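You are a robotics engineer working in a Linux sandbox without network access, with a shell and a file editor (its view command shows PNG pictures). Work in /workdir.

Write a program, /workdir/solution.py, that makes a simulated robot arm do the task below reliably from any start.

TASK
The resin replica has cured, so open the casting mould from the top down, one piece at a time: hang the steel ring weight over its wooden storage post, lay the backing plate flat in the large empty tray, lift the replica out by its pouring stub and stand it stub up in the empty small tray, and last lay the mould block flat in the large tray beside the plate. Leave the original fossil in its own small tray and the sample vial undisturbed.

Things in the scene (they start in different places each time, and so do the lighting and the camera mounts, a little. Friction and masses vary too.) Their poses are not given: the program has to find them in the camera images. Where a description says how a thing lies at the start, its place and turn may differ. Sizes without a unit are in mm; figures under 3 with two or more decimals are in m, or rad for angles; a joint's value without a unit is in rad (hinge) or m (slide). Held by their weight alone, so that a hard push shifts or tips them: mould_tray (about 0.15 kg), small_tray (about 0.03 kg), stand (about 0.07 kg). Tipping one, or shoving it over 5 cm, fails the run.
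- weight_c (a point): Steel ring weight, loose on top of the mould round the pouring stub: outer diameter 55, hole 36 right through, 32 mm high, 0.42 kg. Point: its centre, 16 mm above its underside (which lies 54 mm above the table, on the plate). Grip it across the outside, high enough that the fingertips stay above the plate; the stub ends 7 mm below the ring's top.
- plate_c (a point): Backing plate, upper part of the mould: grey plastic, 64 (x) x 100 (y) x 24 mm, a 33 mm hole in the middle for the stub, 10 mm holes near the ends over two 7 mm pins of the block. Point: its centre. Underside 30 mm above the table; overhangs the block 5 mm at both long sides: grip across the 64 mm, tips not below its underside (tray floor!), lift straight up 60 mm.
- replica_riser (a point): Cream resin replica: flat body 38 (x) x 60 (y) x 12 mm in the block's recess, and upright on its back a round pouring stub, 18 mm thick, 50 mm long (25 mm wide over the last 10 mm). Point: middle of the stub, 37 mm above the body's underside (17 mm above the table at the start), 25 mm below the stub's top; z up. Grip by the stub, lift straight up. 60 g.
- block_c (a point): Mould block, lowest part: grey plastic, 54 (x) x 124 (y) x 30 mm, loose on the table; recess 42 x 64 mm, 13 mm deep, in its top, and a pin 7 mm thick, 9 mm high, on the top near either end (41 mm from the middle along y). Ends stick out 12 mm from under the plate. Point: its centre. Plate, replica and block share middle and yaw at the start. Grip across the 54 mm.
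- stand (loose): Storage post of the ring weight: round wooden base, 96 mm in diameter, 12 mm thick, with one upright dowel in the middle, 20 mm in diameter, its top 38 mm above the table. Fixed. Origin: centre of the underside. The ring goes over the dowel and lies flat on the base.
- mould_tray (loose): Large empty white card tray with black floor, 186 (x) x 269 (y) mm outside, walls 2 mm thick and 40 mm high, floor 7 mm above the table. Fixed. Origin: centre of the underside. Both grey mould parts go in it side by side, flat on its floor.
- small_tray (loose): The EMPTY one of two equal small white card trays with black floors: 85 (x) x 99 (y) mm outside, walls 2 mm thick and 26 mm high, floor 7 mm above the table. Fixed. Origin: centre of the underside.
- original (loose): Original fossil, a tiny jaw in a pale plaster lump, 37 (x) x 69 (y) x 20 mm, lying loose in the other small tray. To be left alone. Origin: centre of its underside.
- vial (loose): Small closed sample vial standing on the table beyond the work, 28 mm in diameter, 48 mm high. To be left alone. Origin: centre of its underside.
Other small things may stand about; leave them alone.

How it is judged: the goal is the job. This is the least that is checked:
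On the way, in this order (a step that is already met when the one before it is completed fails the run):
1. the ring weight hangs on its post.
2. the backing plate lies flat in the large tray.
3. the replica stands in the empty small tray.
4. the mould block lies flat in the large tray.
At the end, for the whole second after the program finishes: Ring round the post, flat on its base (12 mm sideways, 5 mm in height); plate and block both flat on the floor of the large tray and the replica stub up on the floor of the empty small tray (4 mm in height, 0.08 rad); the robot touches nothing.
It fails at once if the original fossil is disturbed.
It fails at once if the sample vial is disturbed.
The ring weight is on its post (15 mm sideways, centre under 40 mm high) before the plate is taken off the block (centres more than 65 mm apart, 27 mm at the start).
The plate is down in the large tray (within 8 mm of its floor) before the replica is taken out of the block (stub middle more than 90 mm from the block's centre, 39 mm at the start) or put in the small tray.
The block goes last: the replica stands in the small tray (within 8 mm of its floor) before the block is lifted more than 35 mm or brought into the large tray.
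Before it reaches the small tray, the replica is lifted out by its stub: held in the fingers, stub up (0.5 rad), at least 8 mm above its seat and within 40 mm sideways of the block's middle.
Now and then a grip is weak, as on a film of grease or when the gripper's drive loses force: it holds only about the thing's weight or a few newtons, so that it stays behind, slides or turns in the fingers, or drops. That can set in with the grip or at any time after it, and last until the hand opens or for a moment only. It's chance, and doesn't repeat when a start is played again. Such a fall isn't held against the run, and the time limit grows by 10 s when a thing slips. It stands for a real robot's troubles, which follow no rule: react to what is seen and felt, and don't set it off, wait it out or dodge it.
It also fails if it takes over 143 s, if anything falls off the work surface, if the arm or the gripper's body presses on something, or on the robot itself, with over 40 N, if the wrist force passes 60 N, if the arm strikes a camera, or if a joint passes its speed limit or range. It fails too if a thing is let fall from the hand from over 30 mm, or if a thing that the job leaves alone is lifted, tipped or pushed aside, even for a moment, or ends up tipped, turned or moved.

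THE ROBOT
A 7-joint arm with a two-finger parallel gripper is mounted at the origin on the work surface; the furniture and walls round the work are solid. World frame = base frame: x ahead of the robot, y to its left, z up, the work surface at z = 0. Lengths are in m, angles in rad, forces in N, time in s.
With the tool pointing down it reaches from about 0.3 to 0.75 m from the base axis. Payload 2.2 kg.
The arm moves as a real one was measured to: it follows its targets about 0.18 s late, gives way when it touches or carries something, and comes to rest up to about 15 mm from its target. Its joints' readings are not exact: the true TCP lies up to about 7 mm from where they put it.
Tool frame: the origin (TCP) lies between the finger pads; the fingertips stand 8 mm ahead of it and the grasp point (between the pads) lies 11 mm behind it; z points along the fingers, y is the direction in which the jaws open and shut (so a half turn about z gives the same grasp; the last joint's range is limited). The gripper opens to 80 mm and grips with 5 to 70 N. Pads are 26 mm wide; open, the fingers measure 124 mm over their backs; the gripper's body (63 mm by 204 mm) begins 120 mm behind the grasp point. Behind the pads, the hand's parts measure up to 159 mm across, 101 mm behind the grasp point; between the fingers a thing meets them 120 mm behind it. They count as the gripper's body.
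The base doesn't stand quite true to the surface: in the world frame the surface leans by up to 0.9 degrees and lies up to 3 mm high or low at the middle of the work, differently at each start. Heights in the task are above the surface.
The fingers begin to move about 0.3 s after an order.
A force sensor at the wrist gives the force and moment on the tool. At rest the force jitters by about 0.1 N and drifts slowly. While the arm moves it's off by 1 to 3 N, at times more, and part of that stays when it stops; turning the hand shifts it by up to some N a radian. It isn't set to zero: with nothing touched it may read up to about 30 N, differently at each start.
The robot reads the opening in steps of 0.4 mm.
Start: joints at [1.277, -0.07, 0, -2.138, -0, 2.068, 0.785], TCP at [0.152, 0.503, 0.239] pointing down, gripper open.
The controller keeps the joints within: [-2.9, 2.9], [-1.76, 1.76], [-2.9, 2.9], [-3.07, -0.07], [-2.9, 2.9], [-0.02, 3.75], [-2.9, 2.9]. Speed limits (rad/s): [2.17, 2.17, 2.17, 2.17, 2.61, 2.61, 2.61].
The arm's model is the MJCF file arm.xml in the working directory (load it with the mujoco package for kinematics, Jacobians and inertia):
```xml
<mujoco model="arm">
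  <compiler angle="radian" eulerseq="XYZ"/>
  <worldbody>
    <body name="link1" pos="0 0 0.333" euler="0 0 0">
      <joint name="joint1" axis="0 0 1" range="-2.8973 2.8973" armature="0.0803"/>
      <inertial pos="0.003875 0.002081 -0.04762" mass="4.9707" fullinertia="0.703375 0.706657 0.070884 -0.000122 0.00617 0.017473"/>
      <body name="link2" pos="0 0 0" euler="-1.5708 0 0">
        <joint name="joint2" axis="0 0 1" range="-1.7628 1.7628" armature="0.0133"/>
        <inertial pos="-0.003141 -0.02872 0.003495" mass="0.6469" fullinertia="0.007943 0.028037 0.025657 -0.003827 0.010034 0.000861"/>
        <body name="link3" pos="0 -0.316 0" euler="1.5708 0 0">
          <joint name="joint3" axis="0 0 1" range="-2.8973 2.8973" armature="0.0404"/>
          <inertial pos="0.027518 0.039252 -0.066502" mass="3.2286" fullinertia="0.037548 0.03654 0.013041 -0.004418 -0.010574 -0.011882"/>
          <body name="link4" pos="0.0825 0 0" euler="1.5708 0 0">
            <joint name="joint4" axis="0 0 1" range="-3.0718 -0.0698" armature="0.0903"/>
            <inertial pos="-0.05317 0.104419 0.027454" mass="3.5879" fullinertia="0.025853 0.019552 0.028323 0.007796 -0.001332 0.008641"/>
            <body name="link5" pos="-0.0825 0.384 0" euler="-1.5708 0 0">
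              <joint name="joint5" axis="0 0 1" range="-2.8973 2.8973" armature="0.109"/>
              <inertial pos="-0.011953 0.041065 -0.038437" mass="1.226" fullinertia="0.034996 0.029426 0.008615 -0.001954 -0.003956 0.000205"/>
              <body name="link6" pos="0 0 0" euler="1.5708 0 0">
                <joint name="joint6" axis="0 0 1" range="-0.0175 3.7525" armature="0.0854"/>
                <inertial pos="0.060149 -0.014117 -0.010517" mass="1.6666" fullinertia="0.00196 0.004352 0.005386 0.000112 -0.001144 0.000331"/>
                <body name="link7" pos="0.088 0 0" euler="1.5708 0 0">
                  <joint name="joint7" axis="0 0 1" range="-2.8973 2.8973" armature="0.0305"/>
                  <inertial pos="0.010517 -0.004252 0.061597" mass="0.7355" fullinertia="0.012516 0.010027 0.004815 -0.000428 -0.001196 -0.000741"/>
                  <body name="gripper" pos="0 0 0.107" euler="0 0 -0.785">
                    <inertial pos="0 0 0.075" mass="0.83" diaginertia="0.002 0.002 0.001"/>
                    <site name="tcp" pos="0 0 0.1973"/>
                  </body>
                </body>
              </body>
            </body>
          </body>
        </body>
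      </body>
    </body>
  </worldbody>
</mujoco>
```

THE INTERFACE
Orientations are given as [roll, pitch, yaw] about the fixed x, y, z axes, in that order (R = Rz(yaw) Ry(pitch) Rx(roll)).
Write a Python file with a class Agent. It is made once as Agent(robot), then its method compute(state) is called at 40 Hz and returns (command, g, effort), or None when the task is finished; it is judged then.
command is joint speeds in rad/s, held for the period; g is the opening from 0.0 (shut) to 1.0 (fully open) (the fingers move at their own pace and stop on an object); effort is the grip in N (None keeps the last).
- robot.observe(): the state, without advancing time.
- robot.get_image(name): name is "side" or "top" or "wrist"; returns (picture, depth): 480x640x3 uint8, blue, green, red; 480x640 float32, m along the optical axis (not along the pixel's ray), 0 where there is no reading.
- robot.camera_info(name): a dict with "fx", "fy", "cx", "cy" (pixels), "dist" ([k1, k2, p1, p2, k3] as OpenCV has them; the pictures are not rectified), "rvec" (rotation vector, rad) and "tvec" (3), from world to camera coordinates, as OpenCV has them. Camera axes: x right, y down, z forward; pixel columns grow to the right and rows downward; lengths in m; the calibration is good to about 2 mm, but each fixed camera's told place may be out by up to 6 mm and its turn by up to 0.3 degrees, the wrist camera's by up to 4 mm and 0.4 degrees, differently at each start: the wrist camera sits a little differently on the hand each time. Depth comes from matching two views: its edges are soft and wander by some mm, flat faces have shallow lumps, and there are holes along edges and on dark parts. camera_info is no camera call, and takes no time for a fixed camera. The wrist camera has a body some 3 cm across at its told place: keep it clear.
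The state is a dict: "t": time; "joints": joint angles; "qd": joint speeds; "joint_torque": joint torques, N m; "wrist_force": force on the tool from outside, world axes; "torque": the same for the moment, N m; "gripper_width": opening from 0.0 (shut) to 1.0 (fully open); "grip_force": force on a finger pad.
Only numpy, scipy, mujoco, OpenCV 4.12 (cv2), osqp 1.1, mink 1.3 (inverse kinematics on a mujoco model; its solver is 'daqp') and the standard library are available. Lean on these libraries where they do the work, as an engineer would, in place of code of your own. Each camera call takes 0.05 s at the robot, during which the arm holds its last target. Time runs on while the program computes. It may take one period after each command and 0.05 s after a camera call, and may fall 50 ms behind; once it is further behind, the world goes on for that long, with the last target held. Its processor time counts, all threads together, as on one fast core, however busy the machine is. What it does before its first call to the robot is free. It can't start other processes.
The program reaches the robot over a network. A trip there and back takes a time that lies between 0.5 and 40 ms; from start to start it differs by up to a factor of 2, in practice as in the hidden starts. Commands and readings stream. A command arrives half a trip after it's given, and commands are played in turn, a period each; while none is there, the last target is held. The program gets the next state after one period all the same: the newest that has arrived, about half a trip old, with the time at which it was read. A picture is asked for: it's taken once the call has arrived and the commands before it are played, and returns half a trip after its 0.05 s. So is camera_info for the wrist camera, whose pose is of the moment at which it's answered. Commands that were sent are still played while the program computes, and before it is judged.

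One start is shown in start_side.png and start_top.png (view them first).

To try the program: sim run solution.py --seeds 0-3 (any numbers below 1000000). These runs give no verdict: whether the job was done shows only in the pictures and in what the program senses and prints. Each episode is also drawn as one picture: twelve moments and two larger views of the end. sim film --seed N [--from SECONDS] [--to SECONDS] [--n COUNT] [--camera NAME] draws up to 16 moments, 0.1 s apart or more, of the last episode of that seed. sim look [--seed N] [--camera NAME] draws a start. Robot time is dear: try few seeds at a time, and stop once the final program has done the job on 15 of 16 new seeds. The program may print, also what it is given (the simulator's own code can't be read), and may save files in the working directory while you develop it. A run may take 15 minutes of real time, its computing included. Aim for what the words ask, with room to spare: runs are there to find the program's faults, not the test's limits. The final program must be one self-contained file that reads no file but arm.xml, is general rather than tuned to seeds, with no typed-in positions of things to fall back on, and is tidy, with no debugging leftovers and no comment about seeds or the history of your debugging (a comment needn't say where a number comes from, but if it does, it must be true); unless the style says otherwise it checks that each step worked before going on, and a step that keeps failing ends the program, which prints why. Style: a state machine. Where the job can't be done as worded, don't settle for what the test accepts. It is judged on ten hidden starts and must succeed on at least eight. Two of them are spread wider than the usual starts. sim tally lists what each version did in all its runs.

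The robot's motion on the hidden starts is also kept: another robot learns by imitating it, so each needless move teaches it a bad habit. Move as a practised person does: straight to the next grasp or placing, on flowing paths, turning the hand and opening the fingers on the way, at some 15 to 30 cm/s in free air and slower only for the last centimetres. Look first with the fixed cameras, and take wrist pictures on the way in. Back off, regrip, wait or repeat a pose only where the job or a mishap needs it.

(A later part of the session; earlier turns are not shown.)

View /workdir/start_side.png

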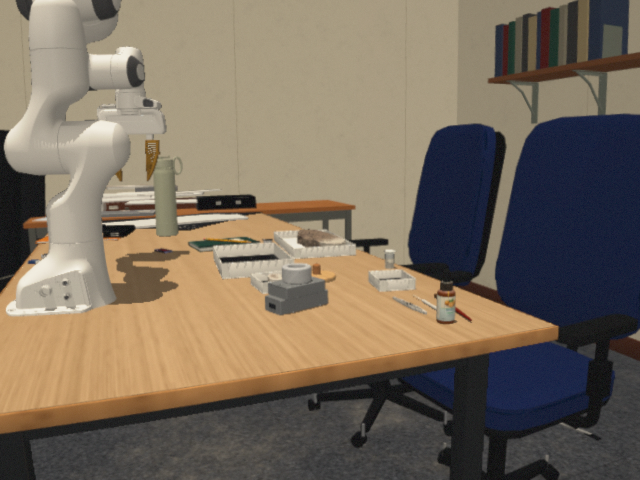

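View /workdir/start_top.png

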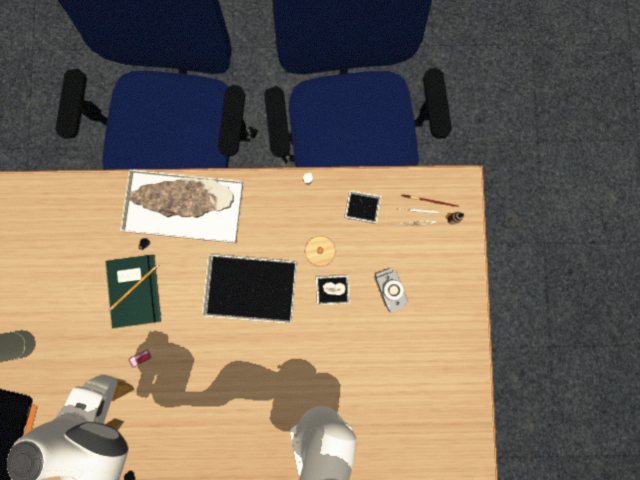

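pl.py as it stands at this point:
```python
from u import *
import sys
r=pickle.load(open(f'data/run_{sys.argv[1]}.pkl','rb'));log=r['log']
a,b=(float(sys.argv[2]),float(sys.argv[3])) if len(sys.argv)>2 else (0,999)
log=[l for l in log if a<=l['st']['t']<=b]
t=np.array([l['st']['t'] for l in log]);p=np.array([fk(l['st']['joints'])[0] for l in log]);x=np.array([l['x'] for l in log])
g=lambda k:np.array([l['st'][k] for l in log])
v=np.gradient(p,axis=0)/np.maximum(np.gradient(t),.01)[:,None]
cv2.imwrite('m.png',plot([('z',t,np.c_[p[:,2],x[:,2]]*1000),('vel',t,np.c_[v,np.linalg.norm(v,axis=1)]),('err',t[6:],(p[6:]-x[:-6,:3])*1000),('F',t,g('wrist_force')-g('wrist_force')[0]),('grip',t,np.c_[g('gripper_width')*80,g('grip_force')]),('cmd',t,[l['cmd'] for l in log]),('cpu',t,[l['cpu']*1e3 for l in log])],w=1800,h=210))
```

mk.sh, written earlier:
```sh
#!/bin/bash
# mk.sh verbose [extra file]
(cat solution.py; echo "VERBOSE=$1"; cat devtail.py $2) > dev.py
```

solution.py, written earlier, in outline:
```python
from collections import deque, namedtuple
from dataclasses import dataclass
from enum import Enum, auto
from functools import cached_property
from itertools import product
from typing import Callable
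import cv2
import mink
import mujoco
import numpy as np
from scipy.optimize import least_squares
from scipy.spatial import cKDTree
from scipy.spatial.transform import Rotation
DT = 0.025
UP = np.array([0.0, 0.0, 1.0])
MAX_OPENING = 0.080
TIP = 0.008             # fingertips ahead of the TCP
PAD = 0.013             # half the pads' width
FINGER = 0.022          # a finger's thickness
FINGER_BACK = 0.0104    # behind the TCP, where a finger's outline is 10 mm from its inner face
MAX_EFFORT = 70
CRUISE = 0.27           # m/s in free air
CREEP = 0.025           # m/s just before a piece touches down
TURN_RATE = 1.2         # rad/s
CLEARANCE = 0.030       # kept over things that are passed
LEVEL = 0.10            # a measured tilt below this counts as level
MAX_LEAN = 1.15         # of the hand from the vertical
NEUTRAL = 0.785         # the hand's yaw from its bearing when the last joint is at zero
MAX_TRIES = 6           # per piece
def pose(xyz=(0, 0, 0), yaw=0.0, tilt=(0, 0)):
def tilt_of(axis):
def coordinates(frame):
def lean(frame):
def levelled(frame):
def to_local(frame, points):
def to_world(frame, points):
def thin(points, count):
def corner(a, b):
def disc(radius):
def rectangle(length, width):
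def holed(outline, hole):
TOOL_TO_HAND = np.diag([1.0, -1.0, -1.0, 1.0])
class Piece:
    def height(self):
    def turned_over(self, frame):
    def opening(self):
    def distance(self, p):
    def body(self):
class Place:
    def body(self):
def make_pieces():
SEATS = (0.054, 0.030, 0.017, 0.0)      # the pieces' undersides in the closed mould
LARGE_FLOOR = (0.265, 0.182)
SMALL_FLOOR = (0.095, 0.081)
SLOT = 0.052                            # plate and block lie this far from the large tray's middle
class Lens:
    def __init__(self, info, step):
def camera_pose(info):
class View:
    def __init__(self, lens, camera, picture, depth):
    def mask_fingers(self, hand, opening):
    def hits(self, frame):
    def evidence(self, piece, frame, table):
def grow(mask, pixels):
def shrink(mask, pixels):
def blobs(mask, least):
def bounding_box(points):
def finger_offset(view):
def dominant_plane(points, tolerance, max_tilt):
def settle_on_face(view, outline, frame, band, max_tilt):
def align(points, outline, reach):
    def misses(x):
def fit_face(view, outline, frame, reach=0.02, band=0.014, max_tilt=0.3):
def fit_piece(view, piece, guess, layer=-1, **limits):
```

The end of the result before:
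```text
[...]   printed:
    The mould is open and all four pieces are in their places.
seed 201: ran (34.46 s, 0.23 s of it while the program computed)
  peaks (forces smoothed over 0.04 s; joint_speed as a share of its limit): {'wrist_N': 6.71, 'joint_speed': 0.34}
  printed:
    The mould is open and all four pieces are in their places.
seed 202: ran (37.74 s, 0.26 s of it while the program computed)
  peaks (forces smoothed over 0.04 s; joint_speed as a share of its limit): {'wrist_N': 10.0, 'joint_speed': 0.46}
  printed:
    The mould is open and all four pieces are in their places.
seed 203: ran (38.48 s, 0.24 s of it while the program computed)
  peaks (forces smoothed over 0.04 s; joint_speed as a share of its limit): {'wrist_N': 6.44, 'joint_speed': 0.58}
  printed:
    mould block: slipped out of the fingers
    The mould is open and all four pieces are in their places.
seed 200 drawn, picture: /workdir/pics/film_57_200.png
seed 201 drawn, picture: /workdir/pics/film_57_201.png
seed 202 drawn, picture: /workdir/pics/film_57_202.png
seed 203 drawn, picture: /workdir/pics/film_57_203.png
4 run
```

```bash
cd /workdir; cat > ends.py <<'E'
import cv2,sys,glob,os,numpy as np
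o=[]
for s in sys.argv[1:]:
    f=max(glob.glob(f'pics/film_*_{s}.png'),key=os.path.getmtime);I=cv2.imread(f)[675:]
    T=cv2.resize(I[120:370,720:1120],None,fx=1.8,fy=1.8,interpolation=cv2.INTER_CUBIC);J=np.hstack([cv2.resize(I[:,:600],(300,225)),]);J=np.vstack([J,J*0]);J=np.hstack([J,T]);cv2.putText(J,s,(10,300),0,1.5,(255,255,255),2);o.append(J)
cv2.imwrite('m.png',np.vstack([np.hstack(o[i:i+2]) for i in range(0,len(o),2)]))
E
python ends.py 200 201 202 203; sim film --seed 202 --n 16 --camera top
```

View /workdir/m.png

```text
picture: /workdir/pics/part_4_202.png
```

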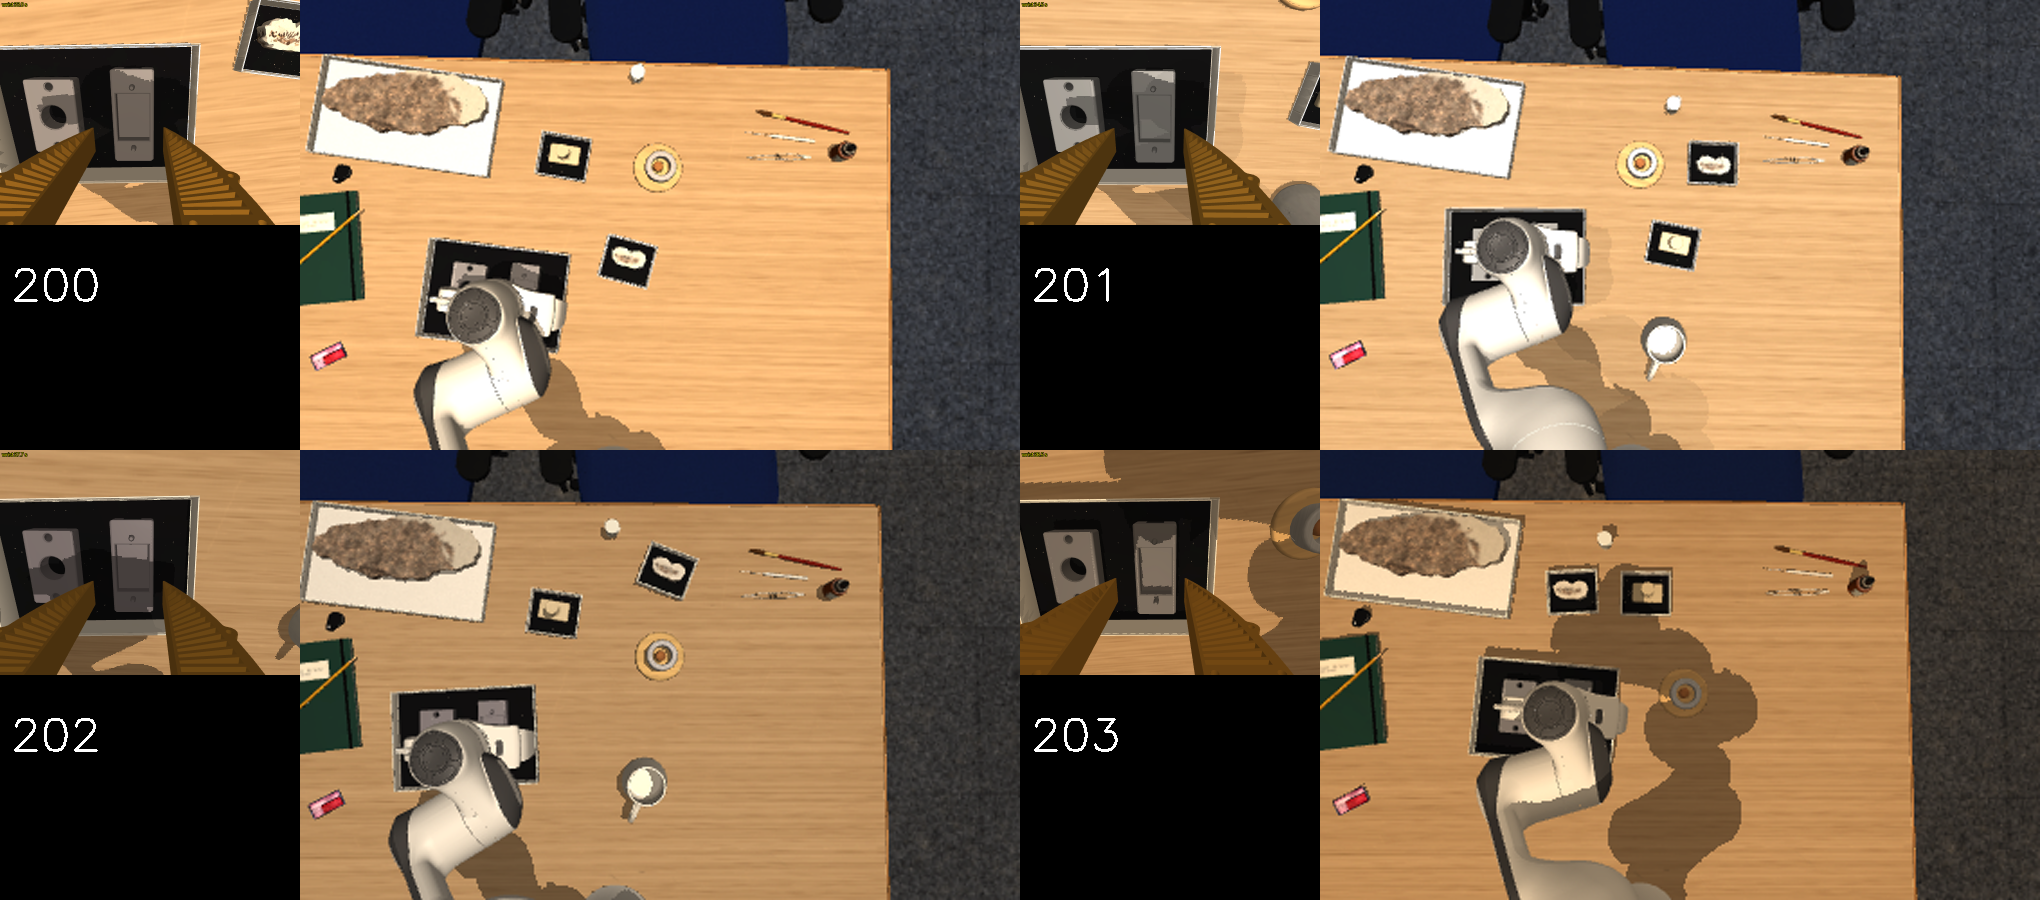

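```bash
cd /workdir; cat > routes.py <<'E'
import solution as S,pickle,glob,numpy as np,cv2
from solution import pose
out=[]
for f in sorted(glob.glob('data/cap_??????.pkl')):
    d=pickle.load(open(f,'rb'));im,dep,c=d['top'];L=S.Lens(c,1)
    a=S.Agent(None);a.sensed=dict(d['st']);a.arm.start(a.sensed);a.path=S.Path(S.coordinates(a.hand))
    a.mount=np.linalg.inv(a.hand)@S.camera_pose(d['wrist'][2]);a.scene=sc=S.Scene(S.View(L,S.camera_pose(c),im,dep));I=im.copy();turns=[];Q=[]
    def run(col):
        X=[]
        while a.path.t<a.path.end:
            h=a.path.advance(a.arm.pace*S.DT);a.sensed.update(joints=a.arm.plan.q.copy(),t=a.sensed['t']+S.DT);a.arm.follow(h,a.sensed);X.append([*h[:2,3],0]);Q.append([*a.arm.plan.q,a.arm.pace,np.linalg.norm(a.arm.plan.data.site_xpos[0]-h[:3,3])*1e3])
        cv2.polylines(I,[(cv2.projectPoints(np.array(X),c['rvec'],c['tvec'],L.matrix,c['dist'])[0][:,0]*16).astype(np.int32)],False,col,1,cv2.LINE_AA,4)
    for k in range(4):
        a.step=k;y=a.path.goal[3];g=a.grasp_pose();a.travel(g+S.rise(.06),.1,.008);a.approach(g,S.UP,g[2]+.03);run((255,255,255));turns.append(g[3]-y)
        assert abs(g[2]-a.piece.pose[2,3]-a.piece.grip_height)<1e-3,(f,k)
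        a.hold(pose(g[:3],g[3]),a.piece.pose);p=a.placing_pose();a.travel(p+S.rise(.06),.1,.02,a.piece.length/2+.025);a.approach(p,S.UP,p[2]+.03);run([(0,0,255),(0,160,0),(255,0,0),(255,0,255)][k]);turns.append(p[3]-g[3]);a.piece.pose=pose(p[:3],p[3])@a.held
    Q=np.array(Q);print(np.degrees(turns).round().astype(int),'q7 %.1f q3 %.2f q4 %.2f pace %.2f err %.1f'%(abs(Q[:,6]).max(),abs(Q[:,2]).max(),Q[:,3].min(),Q[:,7].min(),Q[:,8].max()))
    out.append(I[140:400,130:530])
cv2.imwrite('m2.png',np.vstack([np.hstack(out[i:i+4]) for i in range(0,24,4)]))
E
OMP_NUM_THREADS=1 python routes.py; ./mk.sh 0; sim run dev.py --seeds 16 | cut -c1-200; python pl.py $(ls -t data/run_* | head -1 | cut -c10-15)
```

View /workdir/m2.png

View /workdir/m.png

```text
[-86   0   0   7  -7 -77  77   7] q7 2.4 q3 0.40 q4 -2.98 pace 0.96 err 0.2
[-66   0   0 -11  11 -87  87 -11] q7 2.4 q3 0.32 q4 -2.91 pace 1.00 err 0.1
[  1   0   0 -70  70  11 -11 -70] q7 1.5 q3 0.63 q4 -2.99 pace 1.00 err 1.7
[-55   0   0 -19  19  77 -77 -19] q7 0.9 q3 0.21 q4 -2.53 pace 1.00 err 0.1
[  0   0   0 -70  70  16 -16 -70] q7 1.4 q3 0.51 q4 -2.94 pace 1.00 err 0.1
[ 66   0   0  43 -43 -42  42  43] q7 2.3 q3 0.51 q4 -2.81 pace 1.00 err 0.2
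[-14   0   0 -57  57  27 -27 -57] q7 1.6 q3 0.49 q4 -2.97 pace 1.00 err 0.1
[  61    0    0 -139  -41  -43   43   41] q7 2.3 q3 0.28 q4 -2.87 pace 1.00 err 0.2
[-63   0   0 -10  10  84 -84 -10] q7 1.5 q3 0.45 q4 -2.99 pace 1.00 err 0.2
[-16   0   0 -52  52  36 -36 -52] q7 1.0 q3 0.21 q4 -2.54 pace 1.00 err 0.2
[  7   0   0 -77  77  17 -17 -77] q7 1.2 q3 0.26 q4 -2.66 pace 1.00 err 0.1
[-52   0   0 -25  25  78 -78 -25] q7 1.6 q3 0.38 q4 -2.83 pace 1.00 err 0.1
[-32   0   0 -44  44  46 -46 -44] q7 1.4 q3 0.40 q4 -2.82 pace 1.00 err 0.1
[  1   0   0 -74  74  13 -13 -74] q7 0.8 q3 0.21 q4 -2.53 pace 1.00 err 0.1
[ 40   0   0  67 -67 -25  25  67] q7 1.8 q3 0.50 q4 -2.84 pace 1.00 err 0.2
[ 21   0   0  83 -83   0   0  83] q7 1.8 q3 0.64 q4 -2.99 pace 1.00 err 1.4
[  52    0    0 -130  -50  -26   26   50] q7 2.3 q3 0.25 q4 -2.99 pace 1.00 err 4.4
[  43    0    0 -110  110  -32   32 -110] q7 1.5 q3 0.28 q4 -2.71 pace 1.00 err 0.1
[-89   0   0  10 -10  98 -98  10] q7 1.5 q3 0.63 q4 -2.99 pace 1.00 err 4.2
[ -2   0   0 -70  70  19 -19 -70] q7 1.0 q3 0.22 q4 -2.45 pace 1.00 err 0.1
[ -9   0   0 -73  73  19 -19 -73] q7 1.7 q3 0.50 q4 -2.97 pace 1.00 err 0.1
[ 39   0   0  62 -62 -30  30  62] q7 1.9 q3 0.59 q4 -2.93 pace 1.00 err 0.2
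[-37   0   0 -28  28  64 -64 -28] q7 1.5 q3 0.44 q4 -2.91 pace 1.00 err 0.1
[ 62   0   0  37 -37 -35  35  37] q7 2.4 q3 0.56 q4 -2.88 pace 1.00 err 0.2
seed 16: ran (34.39 s, 0.17 s of it while the program computed)
  peaks (forces smoothed over 0.04 s; joint_speed as a share of its limit): {'wrist_N': 6.27, 'joint_speed': 0.52}
  printed:
    The mould is open and all four pieces are in their places.
    id d2ba73 t 33.0 final rel: [ 1.1 -0.3 -0.3  0.2  0.4] [-53.6   0.8  -1.9   0.1  -0. ] [-0.3 -1.4 -0.1 -0.4  0.5] [53.9 -1.4 -0.3 -0.1 -0.1]
seed 16 drawn, picture: /workdir/pics/film_58_16.png
1 run
```

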